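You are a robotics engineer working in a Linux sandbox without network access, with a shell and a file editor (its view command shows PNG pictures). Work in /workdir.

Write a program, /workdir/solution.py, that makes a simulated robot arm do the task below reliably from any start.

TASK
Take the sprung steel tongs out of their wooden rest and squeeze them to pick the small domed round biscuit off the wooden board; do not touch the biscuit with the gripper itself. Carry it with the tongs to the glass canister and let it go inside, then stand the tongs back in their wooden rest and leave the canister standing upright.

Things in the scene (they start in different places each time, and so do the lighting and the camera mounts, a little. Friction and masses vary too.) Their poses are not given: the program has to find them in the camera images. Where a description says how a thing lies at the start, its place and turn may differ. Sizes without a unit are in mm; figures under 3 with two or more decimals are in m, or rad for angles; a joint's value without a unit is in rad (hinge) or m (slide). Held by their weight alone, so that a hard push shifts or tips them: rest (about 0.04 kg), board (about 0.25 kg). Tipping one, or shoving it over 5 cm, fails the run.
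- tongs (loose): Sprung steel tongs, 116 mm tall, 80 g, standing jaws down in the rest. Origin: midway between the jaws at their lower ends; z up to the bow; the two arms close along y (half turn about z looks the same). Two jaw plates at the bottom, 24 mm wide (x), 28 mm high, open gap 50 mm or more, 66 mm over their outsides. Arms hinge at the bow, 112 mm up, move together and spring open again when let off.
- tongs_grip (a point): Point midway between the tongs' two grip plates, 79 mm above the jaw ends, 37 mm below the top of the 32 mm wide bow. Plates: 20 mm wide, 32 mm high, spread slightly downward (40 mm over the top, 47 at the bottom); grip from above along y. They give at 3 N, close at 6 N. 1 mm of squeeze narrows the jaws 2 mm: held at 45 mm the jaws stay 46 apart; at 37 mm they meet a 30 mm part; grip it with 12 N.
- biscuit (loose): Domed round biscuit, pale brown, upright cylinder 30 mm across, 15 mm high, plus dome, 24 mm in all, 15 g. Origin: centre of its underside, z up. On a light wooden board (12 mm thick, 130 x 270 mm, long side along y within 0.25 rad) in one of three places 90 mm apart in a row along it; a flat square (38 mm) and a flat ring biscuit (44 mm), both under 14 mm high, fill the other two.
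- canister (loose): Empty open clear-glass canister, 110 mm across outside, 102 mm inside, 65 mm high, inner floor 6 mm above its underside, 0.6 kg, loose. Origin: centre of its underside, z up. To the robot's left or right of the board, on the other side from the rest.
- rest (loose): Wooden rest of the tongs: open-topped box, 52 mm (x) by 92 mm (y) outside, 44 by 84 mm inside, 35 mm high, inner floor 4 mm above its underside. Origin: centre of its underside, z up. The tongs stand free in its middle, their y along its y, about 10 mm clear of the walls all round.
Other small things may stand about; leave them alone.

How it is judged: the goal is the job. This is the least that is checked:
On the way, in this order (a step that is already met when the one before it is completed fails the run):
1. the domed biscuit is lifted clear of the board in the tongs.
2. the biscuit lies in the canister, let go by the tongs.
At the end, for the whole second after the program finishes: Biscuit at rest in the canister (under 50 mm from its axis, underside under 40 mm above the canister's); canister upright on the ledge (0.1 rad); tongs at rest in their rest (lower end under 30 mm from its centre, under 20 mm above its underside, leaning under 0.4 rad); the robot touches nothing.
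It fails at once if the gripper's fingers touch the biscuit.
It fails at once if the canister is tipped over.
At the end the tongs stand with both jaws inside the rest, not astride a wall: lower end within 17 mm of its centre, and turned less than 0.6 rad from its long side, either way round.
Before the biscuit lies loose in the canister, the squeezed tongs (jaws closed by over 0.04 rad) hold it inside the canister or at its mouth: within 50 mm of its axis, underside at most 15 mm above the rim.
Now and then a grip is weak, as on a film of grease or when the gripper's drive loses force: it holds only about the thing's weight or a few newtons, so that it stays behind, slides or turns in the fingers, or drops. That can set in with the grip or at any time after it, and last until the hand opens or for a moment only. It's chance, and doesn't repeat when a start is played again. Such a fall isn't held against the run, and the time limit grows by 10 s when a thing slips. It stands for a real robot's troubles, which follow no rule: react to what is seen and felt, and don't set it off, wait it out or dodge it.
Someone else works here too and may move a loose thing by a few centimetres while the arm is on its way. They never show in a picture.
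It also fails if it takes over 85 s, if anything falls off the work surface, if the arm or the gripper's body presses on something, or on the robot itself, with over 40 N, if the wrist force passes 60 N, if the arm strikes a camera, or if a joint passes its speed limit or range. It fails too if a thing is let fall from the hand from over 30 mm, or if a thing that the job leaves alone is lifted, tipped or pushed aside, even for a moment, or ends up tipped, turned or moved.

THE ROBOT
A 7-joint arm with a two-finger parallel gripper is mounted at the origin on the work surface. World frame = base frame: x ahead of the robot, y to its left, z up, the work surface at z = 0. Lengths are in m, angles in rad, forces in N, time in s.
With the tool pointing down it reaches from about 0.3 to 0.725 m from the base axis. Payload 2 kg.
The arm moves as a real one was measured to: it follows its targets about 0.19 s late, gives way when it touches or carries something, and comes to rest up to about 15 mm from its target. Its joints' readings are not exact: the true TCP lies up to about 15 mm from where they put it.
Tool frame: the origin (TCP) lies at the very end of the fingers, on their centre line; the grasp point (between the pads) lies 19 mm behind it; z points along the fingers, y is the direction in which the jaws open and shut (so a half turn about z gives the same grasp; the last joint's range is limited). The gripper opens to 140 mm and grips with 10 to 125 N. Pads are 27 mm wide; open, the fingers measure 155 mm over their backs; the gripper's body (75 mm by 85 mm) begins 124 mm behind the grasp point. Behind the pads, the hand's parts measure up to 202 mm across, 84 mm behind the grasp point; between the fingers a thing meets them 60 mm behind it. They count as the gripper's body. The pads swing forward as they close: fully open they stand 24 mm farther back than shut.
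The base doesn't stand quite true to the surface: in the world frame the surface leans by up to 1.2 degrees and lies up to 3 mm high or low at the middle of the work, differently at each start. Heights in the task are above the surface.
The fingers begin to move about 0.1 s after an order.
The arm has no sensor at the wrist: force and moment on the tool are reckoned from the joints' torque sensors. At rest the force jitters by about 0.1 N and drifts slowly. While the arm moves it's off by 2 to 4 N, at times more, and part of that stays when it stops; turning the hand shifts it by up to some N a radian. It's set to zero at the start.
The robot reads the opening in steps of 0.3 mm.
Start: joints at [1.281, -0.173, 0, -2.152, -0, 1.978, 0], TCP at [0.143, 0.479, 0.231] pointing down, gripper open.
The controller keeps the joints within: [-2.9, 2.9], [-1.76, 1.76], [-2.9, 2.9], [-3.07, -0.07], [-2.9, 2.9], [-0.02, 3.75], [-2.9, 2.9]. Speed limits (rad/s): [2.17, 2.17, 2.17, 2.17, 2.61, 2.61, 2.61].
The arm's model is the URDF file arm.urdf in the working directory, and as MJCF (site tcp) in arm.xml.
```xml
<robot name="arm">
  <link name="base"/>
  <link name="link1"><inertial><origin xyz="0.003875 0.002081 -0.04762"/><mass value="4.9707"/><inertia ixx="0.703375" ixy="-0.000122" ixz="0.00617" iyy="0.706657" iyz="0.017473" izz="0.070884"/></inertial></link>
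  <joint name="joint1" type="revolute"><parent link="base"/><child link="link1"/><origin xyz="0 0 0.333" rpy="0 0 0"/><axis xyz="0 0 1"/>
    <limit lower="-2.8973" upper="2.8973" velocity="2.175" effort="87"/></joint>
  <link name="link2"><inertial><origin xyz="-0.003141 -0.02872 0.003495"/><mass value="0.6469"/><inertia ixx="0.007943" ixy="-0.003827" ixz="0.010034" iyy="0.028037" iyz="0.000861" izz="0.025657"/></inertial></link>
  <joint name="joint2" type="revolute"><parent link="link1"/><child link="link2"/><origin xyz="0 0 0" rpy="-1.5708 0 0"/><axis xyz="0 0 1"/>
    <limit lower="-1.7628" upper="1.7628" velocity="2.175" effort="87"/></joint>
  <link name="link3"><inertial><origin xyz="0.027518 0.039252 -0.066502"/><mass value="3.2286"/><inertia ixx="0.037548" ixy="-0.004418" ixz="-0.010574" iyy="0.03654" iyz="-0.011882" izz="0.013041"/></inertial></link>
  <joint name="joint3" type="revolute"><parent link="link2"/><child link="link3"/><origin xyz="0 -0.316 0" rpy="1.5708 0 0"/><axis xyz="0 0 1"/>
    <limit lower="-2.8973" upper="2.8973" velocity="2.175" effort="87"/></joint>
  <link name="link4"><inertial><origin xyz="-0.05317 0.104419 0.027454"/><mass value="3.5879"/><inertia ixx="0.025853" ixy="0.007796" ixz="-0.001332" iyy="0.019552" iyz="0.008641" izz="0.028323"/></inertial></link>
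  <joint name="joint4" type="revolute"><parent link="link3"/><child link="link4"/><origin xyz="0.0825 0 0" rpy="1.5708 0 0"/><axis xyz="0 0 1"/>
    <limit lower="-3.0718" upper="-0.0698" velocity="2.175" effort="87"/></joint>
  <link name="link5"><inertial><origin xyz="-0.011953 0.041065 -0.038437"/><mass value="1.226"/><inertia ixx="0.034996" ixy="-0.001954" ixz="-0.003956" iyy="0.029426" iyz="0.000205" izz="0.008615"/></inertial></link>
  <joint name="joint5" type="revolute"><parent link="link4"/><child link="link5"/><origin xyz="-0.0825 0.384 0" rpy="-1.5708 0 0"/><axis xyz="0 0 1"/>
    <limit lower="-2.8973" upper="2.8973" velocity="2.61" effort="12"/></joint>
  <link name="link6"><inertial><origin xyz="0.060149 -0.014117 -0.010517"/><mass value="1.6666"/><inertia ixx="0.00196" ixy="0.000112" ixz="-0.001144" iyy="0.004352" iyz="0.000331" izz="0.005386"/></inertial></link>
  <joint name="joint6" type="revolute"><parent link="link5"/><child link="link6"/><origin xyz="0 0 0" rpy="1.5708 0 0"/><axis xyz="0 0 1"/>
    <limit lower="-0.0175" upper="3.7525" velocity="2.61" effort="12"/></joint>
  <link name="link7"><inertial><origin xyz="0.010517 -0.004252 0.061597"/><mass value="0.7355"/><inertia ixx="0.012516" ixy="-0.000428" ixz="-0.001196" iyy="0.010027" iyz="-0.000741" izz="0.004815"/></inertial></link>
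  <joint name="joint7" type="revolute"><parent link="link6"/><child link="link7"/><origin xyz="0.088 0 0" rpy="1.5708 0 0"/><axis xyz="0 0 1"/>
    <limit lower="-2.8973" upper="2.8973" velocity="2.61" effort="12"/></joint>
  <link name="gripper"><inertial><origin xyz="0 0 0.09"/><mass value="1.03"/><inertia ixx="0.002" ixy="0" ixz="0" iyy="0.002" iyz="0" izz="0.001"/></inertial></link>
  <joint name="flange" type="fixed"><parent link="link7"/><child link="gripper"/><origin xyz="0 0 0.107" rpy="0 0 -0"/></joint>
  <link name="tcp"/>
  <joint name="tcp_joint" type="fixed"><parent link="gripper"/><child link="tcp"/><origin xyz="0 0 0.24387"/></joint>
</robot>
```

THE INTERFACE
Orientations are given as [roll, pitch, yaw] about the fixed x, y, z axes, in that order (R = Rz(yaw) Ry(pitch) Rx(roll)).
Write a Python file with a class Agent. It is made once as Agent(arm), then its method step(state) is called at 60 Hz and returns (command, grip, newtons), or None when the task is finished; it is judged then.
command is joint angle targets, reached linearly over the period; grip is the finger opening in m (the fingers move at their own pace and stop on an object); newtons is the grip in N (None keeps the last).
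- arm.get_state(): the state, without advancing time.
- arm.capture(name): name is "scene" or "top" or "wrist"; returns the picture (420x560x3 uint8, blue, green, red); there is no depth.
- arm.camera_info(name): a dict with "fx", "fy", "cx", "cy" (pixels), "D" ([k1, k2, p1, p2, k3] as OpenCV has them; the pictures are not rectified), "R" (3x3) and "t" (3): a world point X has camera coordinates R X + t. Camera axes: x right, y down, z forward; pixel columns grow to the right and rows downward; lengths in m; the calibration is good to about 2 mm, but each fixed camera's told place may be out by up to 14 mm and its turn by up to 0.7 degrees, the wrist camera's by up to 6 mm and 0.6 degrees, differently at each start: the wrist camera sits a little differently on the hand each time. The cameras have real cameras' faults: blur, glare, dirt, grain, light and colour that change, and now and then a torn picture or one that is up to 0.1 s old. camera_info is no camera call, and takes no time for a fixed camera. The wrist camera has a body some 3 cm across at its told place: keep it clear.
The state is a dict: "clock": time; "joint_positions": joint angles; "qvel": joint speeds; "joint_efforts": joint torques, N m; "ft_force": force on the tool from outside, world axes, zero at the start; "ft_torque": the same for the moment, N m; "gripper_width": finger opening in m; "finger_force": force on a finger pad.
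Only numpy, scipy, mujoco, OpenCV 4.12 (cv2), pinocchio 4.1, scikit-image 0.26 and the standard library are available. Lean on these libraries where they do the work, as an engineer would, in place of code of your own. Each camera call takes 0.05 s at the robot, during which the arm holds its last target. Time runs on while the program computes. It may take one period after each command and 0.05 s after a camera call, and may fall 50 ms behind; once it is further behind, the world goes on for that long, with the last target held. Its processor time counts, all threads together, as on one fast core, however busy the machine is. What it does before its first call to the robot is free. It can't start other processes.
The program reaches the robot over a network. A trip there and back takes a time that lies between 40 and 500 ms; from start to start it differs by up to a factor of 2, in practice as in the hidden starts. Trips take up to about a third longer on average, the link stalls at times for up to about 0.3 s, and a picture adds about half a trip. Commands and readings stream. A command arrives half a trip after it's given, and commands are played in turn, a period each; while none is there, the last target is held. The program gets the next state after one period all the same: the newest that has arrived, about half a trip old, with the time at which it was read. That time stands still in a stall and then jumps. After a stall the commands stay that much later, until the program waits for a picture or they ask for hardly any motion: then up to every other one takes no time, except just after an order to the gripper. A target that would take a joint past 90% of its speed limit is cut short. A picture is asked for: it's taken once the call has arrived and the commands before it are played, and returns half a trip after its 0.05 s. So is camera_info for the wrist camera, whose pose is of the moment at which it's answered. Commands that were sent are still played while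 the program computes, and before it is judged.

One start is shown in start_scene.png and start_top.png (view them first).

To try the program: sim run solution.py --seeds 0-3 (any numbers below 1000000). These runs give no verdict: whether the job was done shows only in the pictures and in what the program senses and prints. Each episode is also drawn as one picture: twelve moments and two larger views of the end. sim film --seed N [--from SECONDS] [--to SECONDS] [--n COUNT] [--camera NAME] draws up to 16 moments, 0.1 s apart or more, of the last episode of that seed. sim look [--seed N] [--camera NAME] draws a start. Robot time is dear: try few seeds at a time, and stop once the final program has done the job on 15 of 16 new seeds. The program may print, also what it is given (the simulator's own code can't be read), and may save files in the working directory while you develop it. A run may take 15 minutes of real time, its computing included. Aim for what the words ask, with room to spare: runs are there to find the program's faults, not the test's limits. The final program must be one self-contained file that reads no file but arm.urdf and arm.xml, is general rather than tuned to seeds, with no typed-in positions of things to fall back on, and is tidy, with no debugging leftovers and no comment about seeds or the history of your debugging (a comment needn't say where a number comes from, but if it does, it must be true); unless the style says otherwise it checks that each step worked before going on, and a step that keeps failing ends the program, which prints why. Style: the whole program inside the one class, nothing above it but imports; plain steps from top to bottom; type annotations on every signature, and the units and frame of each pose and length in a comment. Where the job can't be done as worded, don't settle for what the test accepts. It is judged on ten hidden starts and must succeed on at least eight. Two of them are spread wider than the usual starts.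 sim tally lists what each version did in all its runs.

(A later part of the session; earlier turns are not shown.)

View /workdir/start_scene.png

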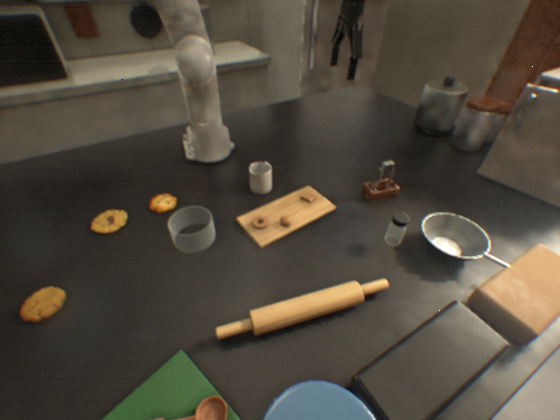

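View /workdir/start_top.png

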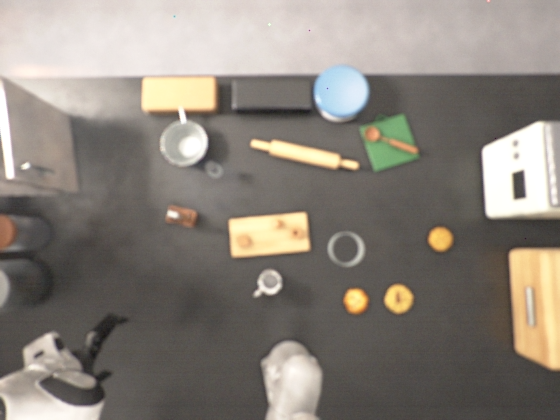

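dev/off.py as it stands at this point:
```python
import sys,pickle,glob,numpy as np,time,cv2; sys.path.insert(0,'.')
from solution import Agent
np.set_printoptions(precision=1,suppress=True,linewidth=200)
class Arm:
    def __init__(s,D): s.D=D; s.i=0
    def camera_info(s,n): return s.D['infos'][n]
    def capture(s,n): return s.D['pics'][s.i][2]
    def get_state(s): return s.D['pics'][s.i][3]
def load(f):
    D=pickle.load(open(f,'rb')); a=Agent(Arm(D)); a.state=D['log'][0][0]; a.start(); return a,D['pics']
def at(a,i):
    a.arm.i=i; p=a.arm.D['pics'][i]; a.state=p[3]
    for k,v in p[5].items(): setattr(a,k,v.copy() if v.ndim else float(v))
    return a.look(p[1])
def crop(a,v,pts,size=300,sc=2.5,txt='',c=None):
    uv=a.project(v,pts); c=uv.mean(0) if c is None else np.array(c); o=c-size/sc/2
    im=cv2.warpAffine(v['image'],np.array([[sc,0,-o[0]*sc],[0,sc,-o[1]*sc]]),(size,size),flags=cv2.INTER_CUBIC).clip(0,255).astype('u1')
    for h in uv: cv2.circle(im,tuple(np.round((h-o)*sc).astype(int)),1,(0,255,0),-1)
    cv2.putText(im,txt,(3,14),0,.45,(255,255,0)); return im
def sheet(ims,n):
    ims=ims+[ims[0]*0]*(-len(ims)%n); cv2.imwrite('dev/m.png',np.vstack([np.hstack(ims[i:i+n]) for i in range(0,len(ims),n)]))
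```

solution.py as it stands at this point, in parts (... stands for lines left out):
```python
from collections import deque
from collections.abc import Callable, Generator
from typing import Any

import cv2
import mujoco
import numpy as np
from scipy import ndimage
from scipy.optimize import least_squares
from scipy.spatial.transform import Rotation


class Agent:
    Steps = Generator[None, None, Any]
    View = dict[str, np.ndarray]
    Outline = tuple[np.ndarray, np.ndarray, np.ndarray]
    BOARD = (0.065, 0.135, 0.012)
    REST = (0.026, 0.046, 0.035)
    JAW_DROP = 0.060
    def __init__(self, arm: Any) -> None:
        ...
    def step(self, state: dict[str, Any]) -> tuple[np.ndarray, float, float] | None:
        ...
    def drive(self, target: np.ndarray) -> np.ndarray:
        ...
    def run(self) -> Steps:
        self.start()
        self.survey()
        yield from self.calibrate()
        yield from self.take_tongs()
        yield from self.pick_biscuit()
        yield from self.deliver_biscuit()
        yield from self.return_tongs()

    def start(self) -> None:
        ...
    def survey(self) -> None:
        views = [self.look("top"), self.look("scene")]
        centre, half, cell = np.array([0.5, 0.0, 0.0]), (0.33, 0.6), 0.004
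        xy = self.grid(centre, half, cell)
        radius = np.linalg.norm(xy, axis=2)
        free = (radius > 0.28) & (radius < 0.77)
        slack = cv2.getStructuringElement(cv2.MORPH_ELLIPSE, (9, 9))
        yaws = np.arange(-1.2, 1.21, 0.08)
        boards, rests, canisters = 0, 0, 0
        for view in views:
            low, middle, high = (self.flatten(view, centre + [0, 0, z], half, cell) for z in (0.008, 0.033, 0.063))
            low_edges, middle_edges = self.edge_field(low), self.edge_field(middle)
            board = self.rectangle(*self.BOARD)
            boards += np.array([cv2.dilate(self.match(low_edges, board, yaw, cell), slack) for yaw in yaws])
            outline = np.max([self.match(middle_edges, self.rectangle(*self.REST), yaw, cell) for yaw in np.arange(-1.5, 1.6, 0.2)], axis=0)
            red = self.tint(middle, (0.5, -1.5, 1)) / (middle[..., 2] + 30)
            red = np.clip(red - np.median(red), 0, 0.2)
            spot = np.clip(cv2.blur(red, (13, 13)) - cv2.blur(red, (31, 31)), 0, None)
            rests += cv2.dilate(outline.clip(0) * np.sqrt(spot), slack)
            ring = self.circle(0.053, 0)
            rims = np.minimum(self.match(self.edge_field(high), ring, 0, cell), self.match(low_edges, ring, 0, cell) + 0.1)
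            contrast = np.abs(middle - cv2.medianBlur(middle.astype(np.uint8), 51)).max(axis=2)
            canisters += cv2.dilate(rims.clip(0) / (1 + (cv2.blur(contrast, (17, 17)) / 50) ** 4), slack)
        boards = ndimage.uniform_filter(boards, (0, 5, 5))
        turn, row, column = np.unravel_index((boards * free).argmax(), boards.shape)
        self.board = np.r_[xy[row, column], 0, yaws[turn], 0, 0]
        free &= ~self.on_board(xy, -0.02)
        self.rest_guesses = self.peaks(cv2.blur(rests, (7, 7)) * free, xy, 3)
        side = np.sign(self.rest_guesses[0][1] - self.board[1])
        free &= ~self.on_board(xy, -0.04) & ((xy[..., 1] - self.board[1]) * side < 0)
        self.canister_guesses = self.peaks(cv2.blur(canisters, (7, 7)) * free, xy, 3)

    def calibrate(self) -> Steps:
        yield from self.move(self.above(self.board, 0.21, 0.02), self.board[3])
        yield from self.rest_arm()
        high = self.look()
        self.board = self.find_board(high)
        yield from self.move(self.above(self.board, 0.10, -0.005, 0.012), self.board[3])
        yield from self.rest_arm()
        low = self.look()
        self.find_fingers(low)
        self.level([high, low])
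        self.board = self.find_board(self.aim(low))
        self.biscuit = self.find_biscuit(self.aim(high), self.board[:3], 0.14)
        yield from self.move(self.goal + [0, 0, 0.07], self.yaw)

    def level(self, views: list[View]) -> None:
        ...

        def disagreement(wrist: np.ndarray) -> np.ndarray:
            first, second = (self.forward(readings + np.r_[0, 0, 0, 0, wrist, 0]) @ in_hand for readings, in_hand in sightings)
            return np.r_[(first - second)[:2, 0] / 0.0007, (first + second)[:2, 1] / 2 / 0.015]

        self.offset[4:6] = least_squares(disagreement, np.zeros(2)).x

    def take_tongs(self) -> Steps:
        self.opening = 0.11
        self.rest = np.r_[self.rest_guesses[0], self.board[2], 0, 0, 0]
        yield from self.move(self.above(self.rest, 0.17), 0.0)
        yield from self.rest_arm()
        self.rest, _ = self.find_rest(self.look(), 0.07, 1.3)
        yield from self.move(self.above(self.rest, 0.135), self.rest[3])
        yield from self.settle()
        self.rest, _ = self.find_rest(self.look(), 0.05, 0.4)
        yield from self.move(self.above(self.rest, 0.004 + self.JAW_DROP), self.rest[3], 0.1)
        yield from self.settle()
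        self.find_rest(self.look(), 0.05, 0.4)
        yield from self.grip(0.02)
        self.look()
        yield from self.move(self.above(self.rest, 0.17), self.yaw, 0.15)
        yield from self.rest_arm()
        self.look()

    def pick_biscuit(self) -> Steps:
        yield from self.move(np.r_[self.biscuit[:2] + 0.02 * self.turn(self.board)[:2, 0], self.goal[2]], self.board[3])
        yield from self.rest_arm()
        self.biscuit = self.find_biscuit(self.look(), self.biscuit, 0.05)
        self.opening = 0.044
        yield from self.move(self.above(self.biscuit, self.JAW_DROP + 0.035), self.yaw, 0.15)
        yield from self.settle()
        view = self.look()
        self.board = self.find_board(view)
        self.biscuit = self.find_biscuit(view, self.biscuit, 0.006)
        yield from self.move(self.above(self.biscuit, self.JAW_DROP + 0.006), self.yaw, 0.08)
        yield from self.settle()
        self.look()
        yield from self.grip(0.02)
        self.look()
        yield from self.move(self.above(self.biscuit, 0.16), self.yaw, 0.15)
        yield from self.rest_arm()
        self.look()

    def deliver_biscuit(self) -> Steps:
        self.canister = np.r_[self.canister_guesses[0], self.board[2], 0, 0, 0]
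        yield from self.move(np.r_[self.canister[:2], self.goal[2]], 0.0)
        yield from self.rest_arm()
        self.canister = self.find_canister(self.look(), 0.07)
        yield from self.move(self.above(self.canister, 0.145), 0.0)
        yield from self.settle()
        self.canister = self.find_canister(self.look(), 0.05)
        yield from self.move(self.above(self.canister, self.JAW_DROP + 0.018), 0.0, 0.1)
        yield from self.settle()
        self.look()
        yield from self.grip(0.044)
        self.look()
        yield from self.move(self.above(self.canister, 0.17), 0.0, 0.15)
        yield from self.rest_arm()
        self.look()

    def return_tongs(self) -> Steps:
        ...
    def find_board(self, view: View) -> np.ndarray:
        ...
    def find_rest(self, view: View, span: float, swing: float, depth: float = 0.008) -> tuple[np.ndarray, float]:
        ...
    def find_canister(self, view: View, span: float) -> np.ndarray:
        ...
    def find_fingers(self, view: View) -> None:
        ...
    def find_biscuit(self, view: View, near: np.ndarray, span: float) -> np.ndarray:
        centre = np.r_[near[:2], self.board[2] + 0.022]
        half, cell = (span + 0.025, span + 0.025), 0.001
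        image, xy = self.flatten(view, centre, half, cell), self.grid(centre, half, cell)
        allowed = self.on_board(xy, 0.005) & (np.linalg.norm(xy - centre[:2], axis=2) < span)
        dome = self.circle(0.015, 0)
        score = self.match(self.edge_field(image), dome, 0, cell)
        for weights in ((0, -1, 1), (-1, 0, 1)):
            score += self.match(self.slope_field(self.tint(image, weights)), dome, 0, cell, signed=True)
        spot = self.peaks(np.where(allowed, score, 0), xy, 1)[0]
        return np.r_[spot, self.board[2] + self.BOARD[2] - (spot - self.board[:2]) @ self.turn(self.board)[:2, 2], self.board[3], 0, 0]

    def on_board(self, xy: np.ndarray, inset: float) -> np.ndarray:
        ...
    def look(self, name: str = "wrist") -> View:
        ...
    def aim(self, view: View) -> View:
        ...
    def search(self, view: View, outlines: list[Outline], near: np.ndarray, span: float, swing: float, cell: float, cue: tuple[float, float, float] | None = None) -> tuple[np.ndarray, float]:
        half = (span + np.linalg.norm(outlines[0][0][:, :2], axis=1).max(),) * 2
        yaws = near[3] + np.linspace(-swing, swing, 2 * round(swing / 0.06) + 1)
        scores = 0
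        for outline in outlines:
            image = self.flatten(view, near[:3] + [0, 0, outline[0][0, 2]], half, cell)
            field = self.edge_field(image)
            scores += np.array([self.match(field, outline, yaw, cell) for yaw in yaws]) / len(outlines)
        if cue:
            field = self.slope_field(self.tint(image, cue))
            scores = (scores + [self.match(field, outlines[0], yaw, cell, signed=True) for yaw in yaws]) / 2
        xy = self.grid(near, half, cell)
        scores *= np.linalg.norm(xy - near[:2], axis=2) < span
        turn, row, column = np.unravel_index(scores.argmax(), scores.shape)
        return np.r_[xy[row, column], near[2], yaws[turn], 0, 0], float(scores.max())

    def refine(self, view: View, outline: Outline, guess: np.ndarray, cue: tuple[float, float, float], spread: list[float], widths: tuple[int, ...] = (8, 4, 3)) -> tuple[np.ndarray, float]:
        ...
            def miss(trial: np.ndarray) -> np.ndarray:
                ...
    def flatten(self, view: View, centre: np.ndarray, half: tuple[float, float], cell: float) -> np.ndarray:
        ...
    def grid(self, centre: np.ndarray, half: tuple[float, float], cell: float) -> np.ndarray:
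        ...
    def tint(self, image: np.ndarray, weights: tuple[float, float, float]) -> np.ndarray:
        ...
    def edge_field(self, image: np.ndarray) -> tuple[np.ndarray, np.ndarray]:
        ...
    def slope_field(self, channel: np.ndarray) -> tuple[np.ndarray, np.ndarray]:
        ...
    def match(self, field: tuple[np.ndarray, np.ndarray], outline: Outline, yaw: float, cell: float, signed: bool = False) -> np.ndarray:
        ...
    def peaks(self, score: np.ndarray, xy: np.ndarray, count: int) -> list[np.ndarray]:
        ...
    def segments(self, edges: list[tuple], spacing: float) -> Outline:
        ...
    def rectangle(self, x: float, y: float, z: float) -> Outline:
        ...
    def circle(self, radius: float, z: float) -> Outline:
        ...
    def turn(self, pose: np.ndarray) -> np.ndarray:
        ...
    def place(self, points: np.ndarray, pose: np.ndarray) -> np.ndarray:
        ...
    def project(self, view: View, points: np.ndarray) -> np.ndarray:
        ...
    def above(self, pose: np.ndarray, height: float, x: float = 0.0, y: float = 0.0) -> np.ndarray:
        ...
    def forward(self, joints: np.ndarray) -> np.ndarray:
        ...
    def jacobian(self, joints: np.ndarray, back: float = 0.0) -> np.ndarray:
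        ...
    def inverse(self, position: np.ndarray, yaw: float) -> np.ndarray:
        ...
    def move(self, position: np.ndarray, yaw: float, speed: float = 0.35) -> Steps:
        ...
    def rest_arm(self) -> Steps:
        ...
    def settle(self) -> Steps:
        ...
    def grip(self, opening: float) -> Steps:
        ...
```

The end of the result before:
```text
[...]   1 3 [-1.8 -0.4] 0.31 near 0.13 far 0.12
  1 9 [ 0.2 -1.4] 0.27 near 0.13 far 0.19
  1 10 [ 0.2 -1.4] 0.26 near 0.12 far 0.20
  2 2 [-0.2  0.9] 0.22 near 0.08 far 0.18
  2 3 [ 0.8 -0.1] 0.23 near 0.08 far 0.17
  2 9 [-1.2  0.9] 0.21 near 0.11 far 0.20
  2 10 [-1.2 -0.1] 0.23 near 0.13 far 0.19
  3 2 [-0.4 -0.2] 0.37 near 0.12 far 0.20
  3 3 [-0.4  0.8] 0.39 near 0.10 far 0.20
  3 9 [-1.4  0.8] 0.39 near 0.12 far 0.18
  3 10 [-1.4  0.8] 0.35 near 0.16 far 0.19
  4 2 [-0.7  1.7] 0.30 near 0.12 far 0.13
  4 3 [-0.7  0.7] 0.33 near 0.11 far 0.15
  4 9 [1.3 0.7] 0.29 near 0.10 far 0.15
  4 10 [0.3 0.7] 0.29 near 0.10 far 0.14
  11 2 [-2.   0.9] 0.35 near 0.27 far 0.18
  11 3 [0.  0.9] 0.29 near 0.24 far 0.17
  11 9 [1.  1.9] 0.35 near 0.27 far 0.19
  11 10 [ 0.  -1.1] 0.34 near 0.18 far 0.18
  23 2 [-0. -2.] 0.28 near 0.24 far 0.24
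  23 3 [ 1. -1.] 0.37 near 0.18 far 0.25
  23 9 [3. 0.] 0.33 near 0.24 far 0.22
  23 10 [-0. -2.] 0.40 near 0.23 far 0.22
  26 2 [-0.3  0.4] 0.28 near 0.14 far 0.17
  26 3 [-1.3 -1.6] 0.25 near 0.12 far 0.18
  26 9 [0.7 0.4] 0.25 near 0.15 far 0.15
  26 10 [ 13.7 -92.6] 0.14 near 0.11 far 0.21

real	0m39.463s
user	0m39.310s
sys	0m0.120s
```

```bash
cd /workdir; cat > dev/t11.py <<'E'
import sys; sys.path.insert(0,'dev')
from off import *
ims=[]; bows=[]
for s in (1,11,23,26,2,3,4):
  a,P=load(f'dev/d/L{s}.pkl')
  at(a,4); mount=a.mount.copy(); hi=at(a,2); lo=at(a,3); a.mount=mount; a.offset[:]=0; a.level([hi,lo]); off=a.offset.copy(); z=a.find_board(a.aim(lo))[2]
  I=[i for i,p in enumerate(P) if 'deliver' in p[0]]
  for i in (I[0],I[1],I[2],I[4]):
    v=at(a,i); a.mount=mount; a.offset=off.copy(); v=a.aim(v); a.canister[2]=z
    p,sc=a.search(v,[a.circle(.053,.065),a.circle(.053,.003)],a.canister,.07,0,.002)
    o,n=a.circle(.055,.065),a.circle(.051,.065); rim=tuple(map(np.vstack,zip(o,(n[0],n[1],-n[2]))))
    p1,sc1=a.search(v,[a.circle(.055,.065),a.circle(.051,.006)],p,.012,0,.001)
    p2,q=a.refine(v,o,p1,(1,1,1),[.01,.01,.005,1e-6,1e-6,1e-6],(4,3,2))
    print(s,i,p[:3]*1e3,round(sc,2),p1[:3]*1e3,round(sc1,2),p2[:3]*1e3,round(q,2))
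    ims.append(crop(a,v,np.vstack([a.place(o[0][::3],p2),a.place(a.circle(.051,.006)[0][::3],p2)]),240,1.1,f'{s} {i}'))
  if s==1: continue
  for i in (5,6,8,9,I[0],I[4]):
    v=at(a,i); a.mount=mount; a.offset=off.copy(); v=a.aim(v); T=a.forward(v['readings']+off)
    if i<7: r=a.find_rest(v,.05,.3)[0]; pts=a.place(a.rectangle(.008,.016,.12)[0][::3],r)
    else: pts=a.rectangle(.008,.016,-.055)[0][::3]@T[:3,:3].T+T[:3,3]
    bows.append(crop(a,v,pts,300,3,f'{s} {i}'))
sheet(bows,6); cv2.imwrite('dev/m2.png',cv2.imread('dev/m.png')); sheet(ims,8)
E
python dev/t11.py
```

View /workdir/dev/m.png

View /workdir/dev/m2.png

```text
1 14 [442.  404.    0.7] 0.72 [443.  401.    0.7] 0.68 [442.3 401.    2.5] 0.63
1 15 [440.  398.    0.7] 0.64 [442.  401.    0.7] 0.69 [441.6 401.2   2.4] 0.69
1 16 [438.  402.    0.7] 0.55 [441.  401.    0.7] 0.59 [440.9 400.9   2.5] 0.56
1 18 [444.  404.    0.7] 0.77 [442.  401.    0.7] 0.82 [441.7 401.4   2.5] 0.76
11 14 [ 336.  -328.    -3.7] 0.68 [ 335.  -327.    -3.7] 0.61 [ 331.8 -326.7   -1.9] 0.64
11 15 [ 332.  -322.    -3.7] 0.62 [ 332.  -326.    -3.7] 0.59 [ 331.9 -326.9   -2.3] 0.54
11 16 [ 328.  -326.    -3.7] 0.54 [ 329.  -327.    -3.7] 0.53 [ 328.5 -327.3   -4.7] 0.29
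11 18 [ 332.  -330.    -3.7] 0.68 [ 331.  -327.    -3.7] 0.6 [ 331.8 -326.8   -2.4] 0.57
23 14 [ 596. -272.    6.] 0.56 [ 600. -274.    6.] 0.5 [ 594.7 -274.1    9.8] 0.38
23 15 [ 590. -274.    6.] 0.64 [ 597. -275.    6.] 0.56 [ 594.1 -273.6   10.4] 0.52
23 16 [ 600. -276.    6.] 0.49 [ 592. -273.    6.] 0.4 [ 593.6 -273.7    9.9] 0.39
23 18 [ 598. -274.    6.] 0.66 [ 598. -275.    6.] 0.55 [ 594.  -273.5   10.3] 0.57
26 15 [ 586. -242.   -1.] 0.58 [ 594. -241.   -1.] 0.49 [ 588.  -239.7    1.8] 0.44
26 16 [ 586. -242.   -1.] 0.62 [ 590. -241.   -1.] 0.57 [ 587.8 -239.1    1.7] 0.53
26 17 [ 592. -240.   -1.] 0.52 [ 585. -239.   -1.] 0.51 [ 587.7 -239.     2. ] 0.53
26 19 [ 588. -242.   -1.] 0.67 [ 591. -241.   -1.] 0.59 [ 587.9 -239.3    1.4] 0.59
2 14 [ 608.  -254.     1.3] 0.58 [ 608.  -253.     1.3] 0.56 [ 611.2 -255.5   -2.5] 0.39
2 15 [ 614.  -258.     1.3] 0.63 [ 614.  -255.     1.3] 0.65 [ 611.6 -254.9   -2.4] 0.54
2 16 [ 608.  -254.     1.3] 0.61 [ 610.  -254.     1.3] 0.67 [ 612.2 -254.7   -2.7] 0.53
2 18 [ 608.  -254.     1.3] 0.73 [ 611.  -254.     1.3] 0.77 [ 611.7 -254.9   -2.2] 0.69
3 14 [408.  354.    1.7] 0.81 [412.  350.    1.7] 0.85 [410.9 348.7   1.5] 0.84
3 15 [410.  354.    1.7] 0.68 [410.  351.    1.7] 0.67 [409.5 349.2   1.6] 0.53
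3 16 [406.  352.    1.7] 0.63 [409.  351.    1.7] 0.64 [409.9 349.8   1.3] 0.56
3 18 [408.  346.    1.7] 0.7 [410.  349.    1.7] 0.68 [409.5 348.9   1.9] 0.6
4 14 [ 550.  -224.     0.7] 0.59 [ 548.  -229.     0.7] 0.55 [ 549.5 -230.2    3.7] 0.44
4 15 [ 546.  -234.     0.7] 0.6 [ 549.  -230.     0.7] 0.58 [ 549.7 -229.9    3.9] 0.49
4 16 [ 546.  -230.     0.7] 0.6 [ 547.  -229.     0.7] 0.59 [ 549.7 -230.2    3.5] 0.51
4 18 [ 552.  -232.     0.7] 0.61 [ 553.  -230.     0.7] 0.64 [ 549.8 -229.8    4. ] 0.53
```

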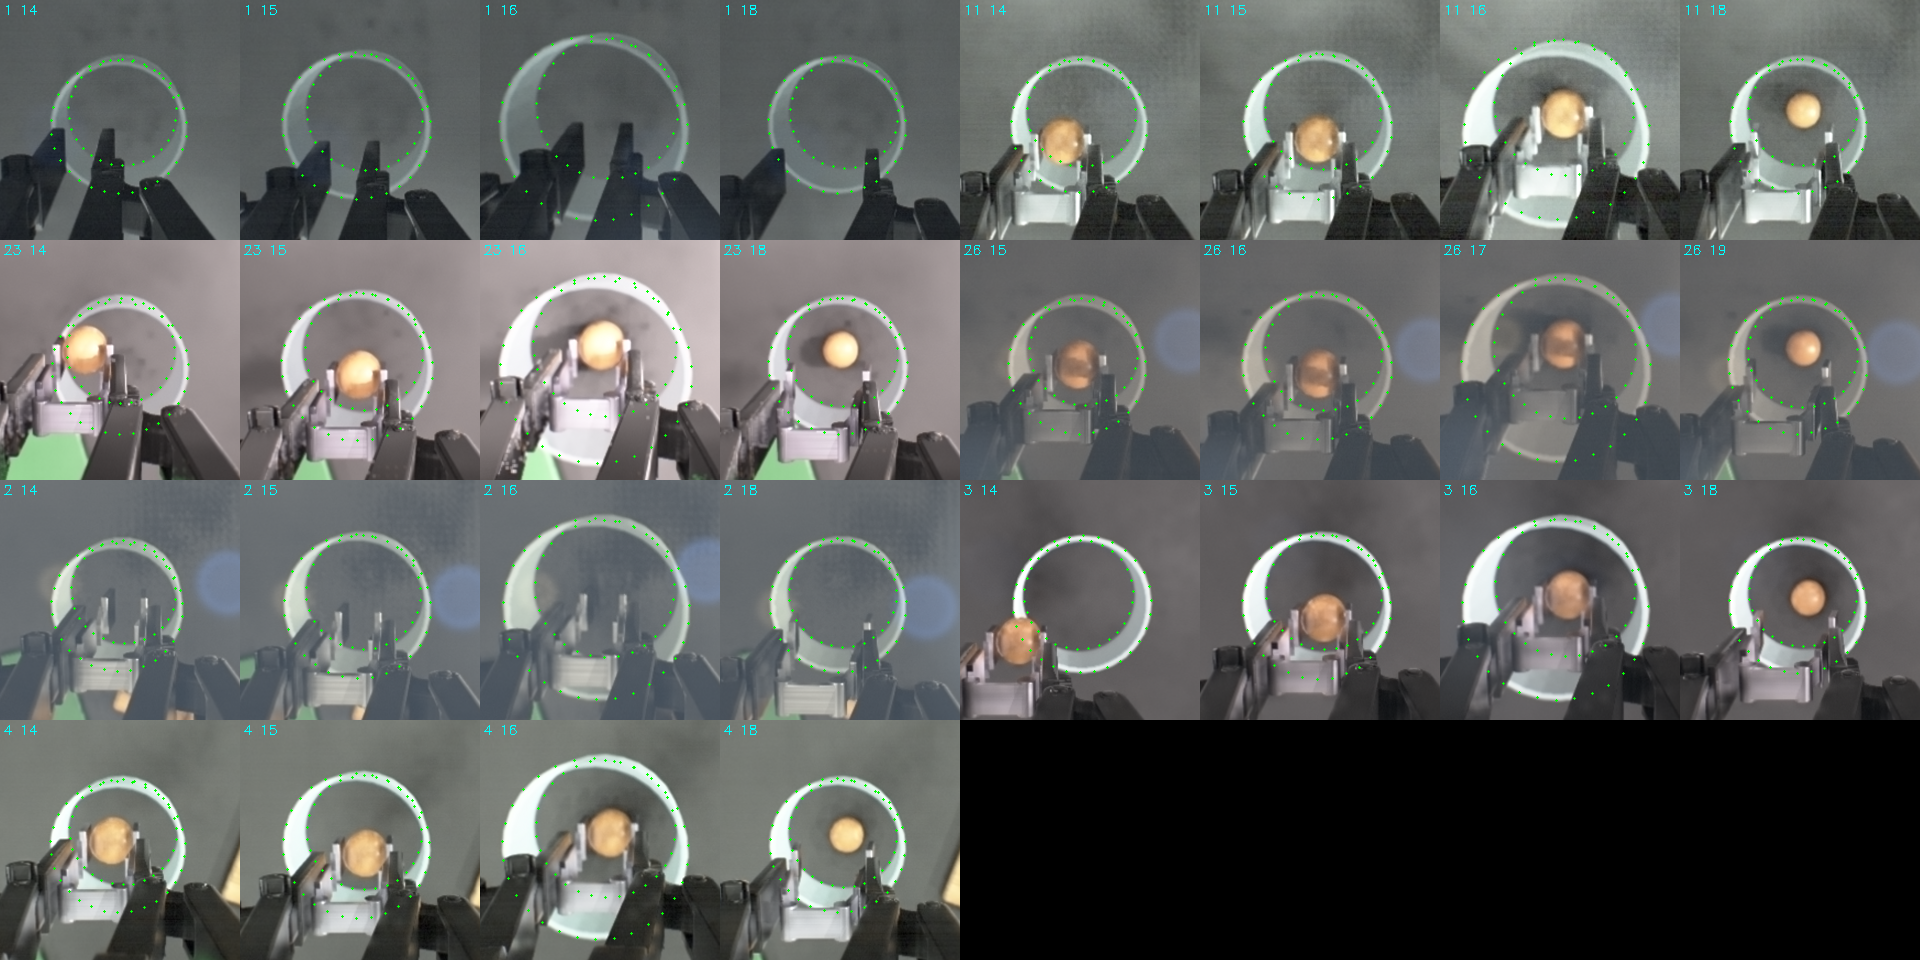

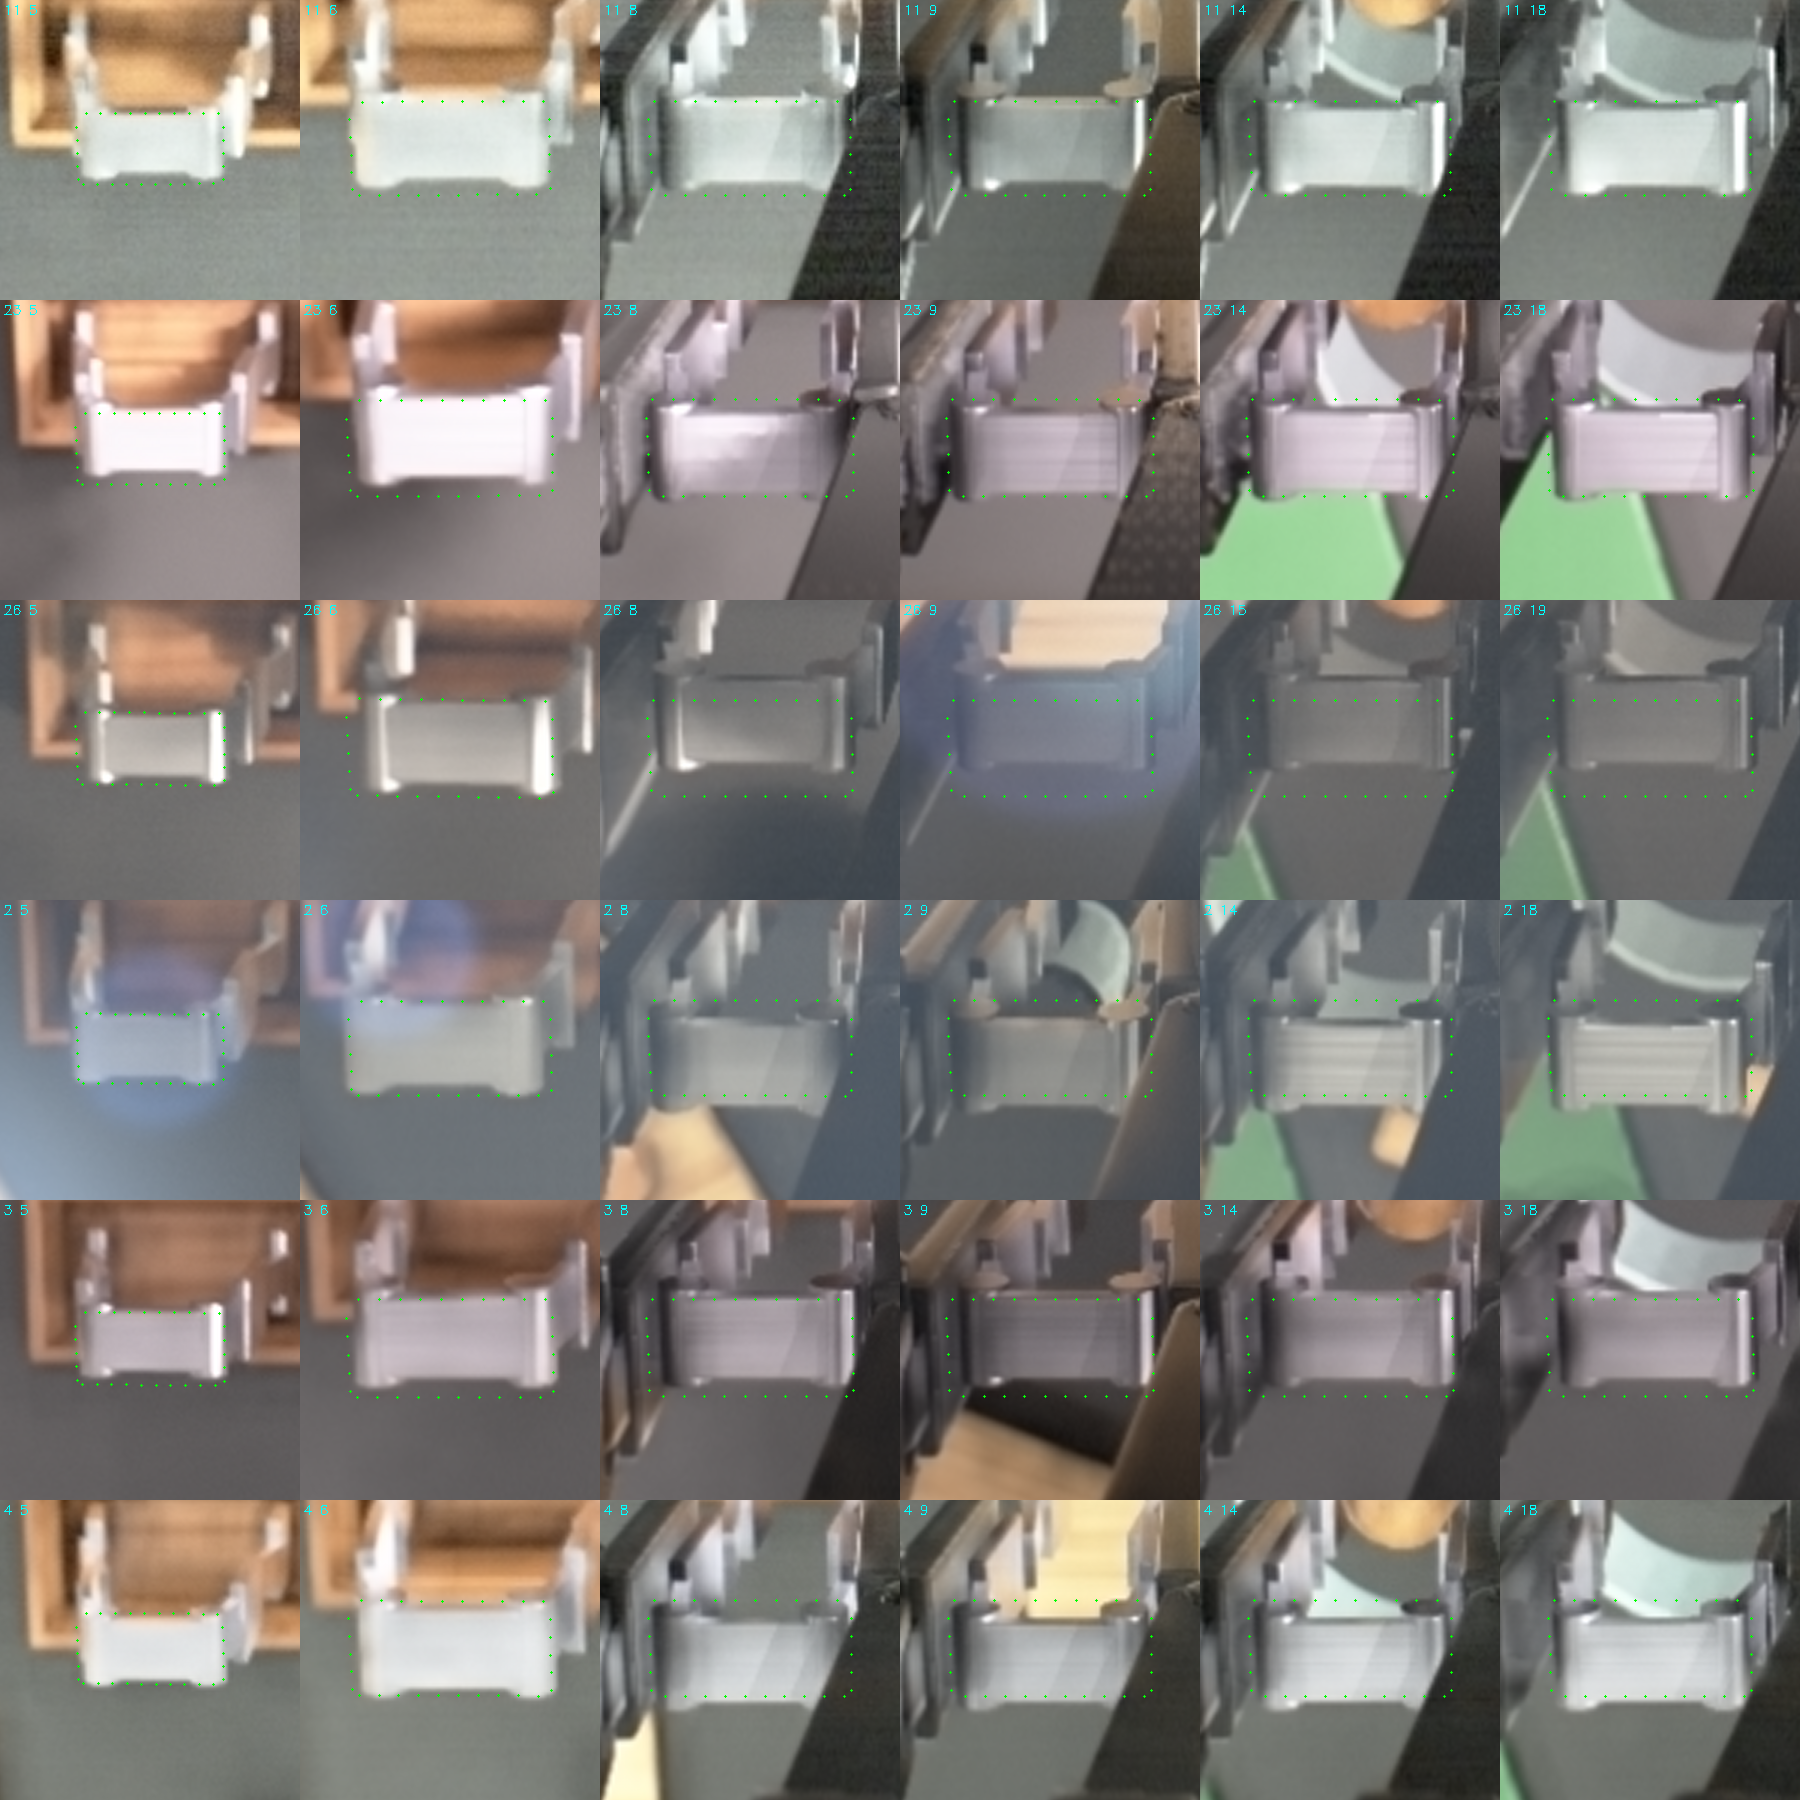

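```bash
cd /workdir; python - <<'E'
exec(open('dev/ed.py').read())
rep("        self.biscuit = self.find_biscuit(self.aim(high), self.board[:3], 0.14)\n        yield from self.move(self.goal + [0, 0, 0.07], self.yaw)\n",
"        self.biscuit, self.neighbours = self.find_biscuits([self.aim(high), self.aim(low)])\n        yield from self.move(self.goal + [0, 0, 0.07], self.yaw)\n")
fn('find_biscuit','''
    def dome_score(self, image: np.ndarray, mask: np.ndarray) -> np.ndarray:
        score = self.match(self.edge_field(image, mask), self.circle(0.015, 0), 0, 0.001)
        for cue, radius, sign in (((0, -1, 1), 0.015, 1), ((0.5, -1.5, 1), 0.015, 1), ((0, -1, 1), 0.007, -1), ((0, 0, 1), 0.018, -1), ((-1, 0, 1), 0.022, -1)):
            score += sign * self.match(self.slope_field(self.tint(image, cue), mask), self.circle(radius, 0), 0, 0.001, signed=True)
        return score / 6

    def find_biscuits(self, views: list[View]) -> tuple[np.ndarray, np.ndarray]:
        centre, half = self.board[:3] + [0, 0, 0.024], (0.15, 0.15)
        xy = self.grid(centre, half, 0.001)
        mask = self.on_board(xy, 0.005)
        shapes = [[(self.circle(0.022, 0), 0)], [(self.rectangle(0.019, 0.019, 0), yaw) for yaw in np.arange(0, 1.5, 0.17)]]
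        scores = np.zeros((3, *mask.shape))
        for view in views:
            image = self.flatten(view, centre, half, 0.001)
            edges, slopes = self.edge_field(image, mask), self.slope_field(self.tint(image, (0.5, -1.5, 1)), mask)
            scores[0] += self.dome_score(image, mask)
            scores[1:] += [np.max([self.match(edges, *turned, 0.001) + self.match(slopes, *turned, 0.001, signed=True) for turned in shape], axis=0) / 4 for shape in shapes]
        choices = [self.peaks(score * self.on_board(xy, 0.010), xy, 4, 0.03) for score in scores]
        trios = [trio for trio in product(*choices) if pdist([spot for spot, _ in trio]).min() > 0.035]
        spots = np.array([spot for spot, _ in max(trios, key=lambda trio: sum(score for _, score in trio))])
        return np.r_[spots[0], self.floor(spots[0]), self.board[3], 0, 0], spots[1:]

    def find_biscuit(self, view: View, span: float) -> tuple[np.ndarray, float]:
        centre, half = self.biscuit[:3] + [0, 0, 0.012], (span + 0.025,) * 2
        xy = self.grid(centre, half, 0.001)
        distance = np.linalg.norm(xy - centre[:2], axis=2)
        apart = np.linalg.norm(xy[:, :, None] - self.neighbours, axis=3).min(axis=2) > 0.03
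        score = self.dome_score(self.flatten(view, centre, half, 0.001), self.on_board(xy, 0.005)) + 0.05 * (distance < 0.005)
        spot, score = self.peaks(score * (distance < span) * apart * self.on_board(xy, 0.0), xy, 1, 0)[0]
        return np.r_[spot, self.floor(spot), self.biscuit[3], 0, 0], score

    def floor(self, xy: np.ndarray) -> float:
        return self.board[2] + self.BOARD[2] - (xy - self.board[:2]) @ self.turn(self.board)[:2, 2]

    def free_yaw(self) -> float:
        yaws = self.board[3] + np.linspace(-1.4, 1.4, 15)
        jaws = np.array([[x, y, 0] for x in (-0.012, 0, 0.012) for y in (-0.033, 0.033)])
        room = np.array([cdist(self.place(jaws, np.r_[self.biscuit[:3], yaw, 0, 0])[:, :2], self.neighbours).min() for yaw in yaws])
        return yaws[np.argmax(room.clip(None, 0.037) - 0.001 * np.abs(yaws - self.board[3]))]
''')
fn('find_canister','''
    def find_canister(self, view: View, span: float) -> tuple[np.ndarray, float]:
        outlines = [self.circle(0.055, 0.065), self.circle(0.051, 0.006)]
        pose, score = self.search(view, outlines, self.canister, span, 0, 0.0015)
        return self.refine(view, outlines[0], pose, (1, 1, 1), [0.005, 0.005, 0.004, 1e-6, 1e-6, 1e-6], (5, 3, 2))[0], score

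    def find_bow(self, view: View) -> tuple[np.ndarray, float]:
        in_hand = view | {"projection": self.lenses["wrist"][0] @ self.mount[:3]}
        return self.search(in_hand, [self.rectangle(0.007, 0.015, 0)], np.array([0, 0, -0.055, 0, 0, 0]), 0.025, 0, 0.0004)
''')
fn('edge_field','''
    def edge_field(self, image: np.ndarray, mask: np.ndarray | bool = True) -> tuple[np.ndarray, np.ndarray]:
        image = cv2.GaussianBlur(image, (0, 0), 1.0)
        gx, gy = cv2.Sobel(image, -1, 0, 1), cv2.Sobel(image, -1, 1, 0)
        xx, yy, xy = (self.tint(square, (1, 1, 1)) for square in (gx * gx, gy * gy, gx * gy))
        scale = mask / (xx + yy + 3 * np.median((xx + yy)[mask]) + 1e-3)
        return (xx - yy) * scale, 2 * xy * scale
''')
fn('slope_field','''
    def slope_field(self, channel: np.ndarray, mask: np.ndarray | bool = True) -> tuple[np.ndarray, np.ndarray]:
        channel = cv2.GaussianBlur(channel, (0, 0), 1.2)
        gx, gy = cv2.Sobel(channel, -1, 0, 1), cv2.Sobel(channel, -1, 1, 0)
        size = np.hypot(gx, gy)
        scale = mask / np.hypot(size, 4 * np.median(size[mask]) + 1e-3)
        return -gx * scale, -gy * scale
''')
fn('peaks','''
    def peaks(self, score: np.ndarray, xy: np.ndarray, count: int, apart: float) -> list[tuple[np.ndarray, float]]:
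        found = []
        for _ in range(count):
            spot = xy[np.unravel_index(score.argmax(), score.shape)]
            found.append((spot, float(score.max())))
            score = np.where(np.linalg.norm(xy - spot, axis=2) < apart, 0, score)
        return found
''')
s=s.replace("self.peaks(cv2.blur(rests, (7, 7)) * free, xy, 3)","[spot for spot, _ in self.peaks(cv2.blur(rests, (7, 7)) * free, xy, 3, 0.07)]").replace("self.peaks(cv2.blur(canisters, (7, 7)) * free, xy, 3)","[spot for spot, _ in self.peaks(cv2.blur(canisters, (7, 7)) * free, xy, 3, 0.07)]")
rep("from typing import Any\n","from itertools import product\nfrom typing import Any\n")
rep("from scipy.spatial.transform","from scipy.spatial.distance import cdist, pdist\nfrom scipy.spatial.transform")
fn('take_tongs','''
    def take_tongs(self) -> Steps:
        self.opening = 0.11
        self.rest = np.r_[self.rest_guesses[0], self.board[2], 0, 0, 0]
        yield from self.move(self.above(self.rest, 0.17), 0.0)
        yield from self.rest_arm()
        self.rest, _ = self.find_rest(self.look(), 0.07, 1.3)
        yield from self.move(self.above(self.rest, 0.135), self.rest[3])
        yield from self.rest_arm()
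        self.rest, _ = self.find_rest(self.look(), 0.05, 0.4)
        yield from self.move(self.above(self.rest, 0.004 + self.JAW_DROP), self.rest[3], 0.1)
        yield from self.settle()
        self.find_rest(self.look(), 0.05, 0.4)
        yield from self.grip(0.02)
        self.find_bow(self.look())
        yield from self.move(self.above(self.rest, 0.17), self.yaw, 0.15)
        yield from self.rest_arm()
        self.find_bow(self.look())
''')
fn('pick_biscuit','''
    def pick_biscuit(self) -> Steps:
        self.biscuit[3] = self.free_yaw()
        yield from self.move(self.above(self.biscuit, 0.16, 0.01), self.biscuit[3])
        yield from self.rest_arm()
        self.biscuit, _ = self.find_biscuit(self.look(), 0.05)
        self.opening = 0.044
        yield from self.move(self.above(self.biscuit, self.JAW_DROP + 0.035), self.free_yaw(), 0.15)
        yield from self.settle()
        view = self.look()
        self.find_bow(view)
        self.biscuit, _ = self.find_biscuit(view, 0.05)
        yield from self.move(self.above(self.biscuit, self.JAW_DROP + 0.005), self.yaw, 0.08)
        yield from self.settle()
        self.look()
        yield from self.grip(0.02)
        self.find_bow(self.look())
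        yield from self.move(self.above(self.biscuit, 0.16), self.yaw, 0.15)
        yield from self.rest_arm()
        self.find_bow(self.look())
''')
s=s.replace("self.canister = self.find_canister","self.canister, _ = self.find_canister")
rep("self.JAW_DROP + 0.018), 0.0, 0.1)","self.JAW_DROP + 0.016), 0.0, 0.1)")
save()
E
python - <<'E'
import sys; sys.path.insert(0,'dev')
from off import *
for s in (1,11,23,26,2,3,4):
  a,P=load(f'dev/d/L{s}.pkl')
  at(a,4); mount=a.mount.copy(); hi=at(a,2); lo=at(a,3); a.mount=mount; a.offset[:]=0; a.level([hi,lo]); a.board=a.find_board(a.aim(lo))
  t=time.time(); a.biscuit,a.neighbours=a.find_biscuits([a.aim(hi),a.aim(lo)]); print(s,a.biscuit[:3]*1e3,a.neighbours.ravel()*1e3,a.free_yaw()-a.board[3],time.time()-t)
  print('   bow',*[f"{p[0]*1e3:.1f},{p[1]*1e3:.1f}:{q:.2f}" for p,q in (a.find_bow(at(a,i)) for i in range(7,len(P)-1) if P[i][1]=='wrist')])
E
```

```text
1 [489.2 -44.9  15.5] [593.2  85.1 538.2  18.1] 0.0 0.567284107208252
   bow -18.0,2.4:0.27 -16.4,-17.6:0.41 -20.8,-4.4:0.37 -13.6,-6.4:0.54 20.0,9.6:0.53 20.0,3.2:0.28 -23.6,-4.4:0.40 13.2,-16.4:0.27 14.8,-16.8:0.27 -8.0,17.6:0.33 6.4,-1.6:0.33 -16.4,-7.2:0.39 -15.2,-17.2:0.41 -7.6,-14.8:0.46
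11 [532.3  12.9   9.1] [491.3  65.9 483.3 168.9] -0.19999999999999996 0.5609757900238037
   bow -1.2,-2.4:0.44 -1.6,0.0:0.62 -1.2,-0.4:0.59 -1.2,-0.4:0.61 0.4,0.0:0.57 -0.4,0.0:0.64 -0.4,0.0:0.64 0.0,-0.4:0.68 0.0,0.0:0.59 -0.4,0.0:0.64 -0.4,-0.4:0.70 -0.4,-0.4:0.68 -0.4,0.0:0.63 -0.4,0.4:0.60
23 [518.7 133.4  17.1] [543.7 -36.6 517.7  44.4] 0.0 0.5503902435302734
   bow 0.0,2.0:0.45 0.0,1.6:0.49 0.0,3.6:0.44 0.0,-0.8:0.57 0.8,-0.8:0.62 0.0,5.2:0.56 0.0,-1.6:0.52 0.0,-2.0:0.54 0.0,-2.0:0.60 -13.6,-1.6:0.42 -13.6,-6.8:0.49 -0.4,-0.4:0.59 0.0,2.0:0.48 0.0,2.8:0.45
26 [503.   23.9  11.1] [546.  119.9 523.  -62.1] 0.0 0.5640952587127686
   bow -4.4,-0.4:0.54 -5.2,-0.4:0.63 -5.6,0.0:0.60 -4.4,0.0:0.69 -4.8,-0.4:0.67 -4.4,-0.4:0.67 -19.2,-10.8:0.53 -4.0,-0.8:0.60 -4.0,2.4:0.57 -3.6,2.4:0.44 -5.2,-0.4:0.49 -4.0,-2.0:0.66 -4.0,-2.0:0.62 -4.4,-2.0:0.60
2 [573.3  98.9  13.3] [566.3 187.9 567.3   6.9] 0.0 0.5727484226226807
   bow 3.2,1.2:0.57 2.4,1.2:0.56 2.0,1.2:0.63 2.0,1.6:0.57 2.0,1.2:0.54 2.0,0.8:0.51 2.0,0.8:0.52 2.4,3.6:0.59 2.4,3.6:0.62 2.8,3.6:0.52 2.8,0.8:0.64 2.4,1.2:0.70 2.4,3.2:0.49 3.2,0.8:0.56
3 [610.1 -23.2  14.1] [ 621.1 -152.2  557.1   21.8] -0.19999999999999996 0.5627696514129639
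   bow -1.6,-1.2:0.69 -1.2,-1.2:0.68 -2.4,-0.8:0.62 -2.4,-0.8:0.63 -1.2,-0.8:0.62 -1.6,-1.2:0.60 -2.4,-1.2:0.61 -2.4,-1.2:0.68 -2.0,-1.2:0.67 -2.0,-1.2:0.55 -2.4,-0.8:0.62 -2.4,-0.4:0.68 -1.2,-0.8:0.69 -2.0,-1.2:0.72
4 [532.3 -67.3  13.5] [606.3  13.7 602.3 106.7] 0.0 0.5658137798309326
   bow 2.8,2.8:0.49 2.0,3.2:0.55 1.6,3.6:0.54 2.0,0.8:0.52 17.2,-3.2:0.51 17.2,-2.4:0.45 2.4,-2.0:0.50 2.0,0.0:0.55 1.6,-2.0:0.58 2.0,0.0:0.38 2.0,0.4:0.62 2.0,0.4:0.68 2.8,3.2:0.50 2.8,3.2:0.51
```

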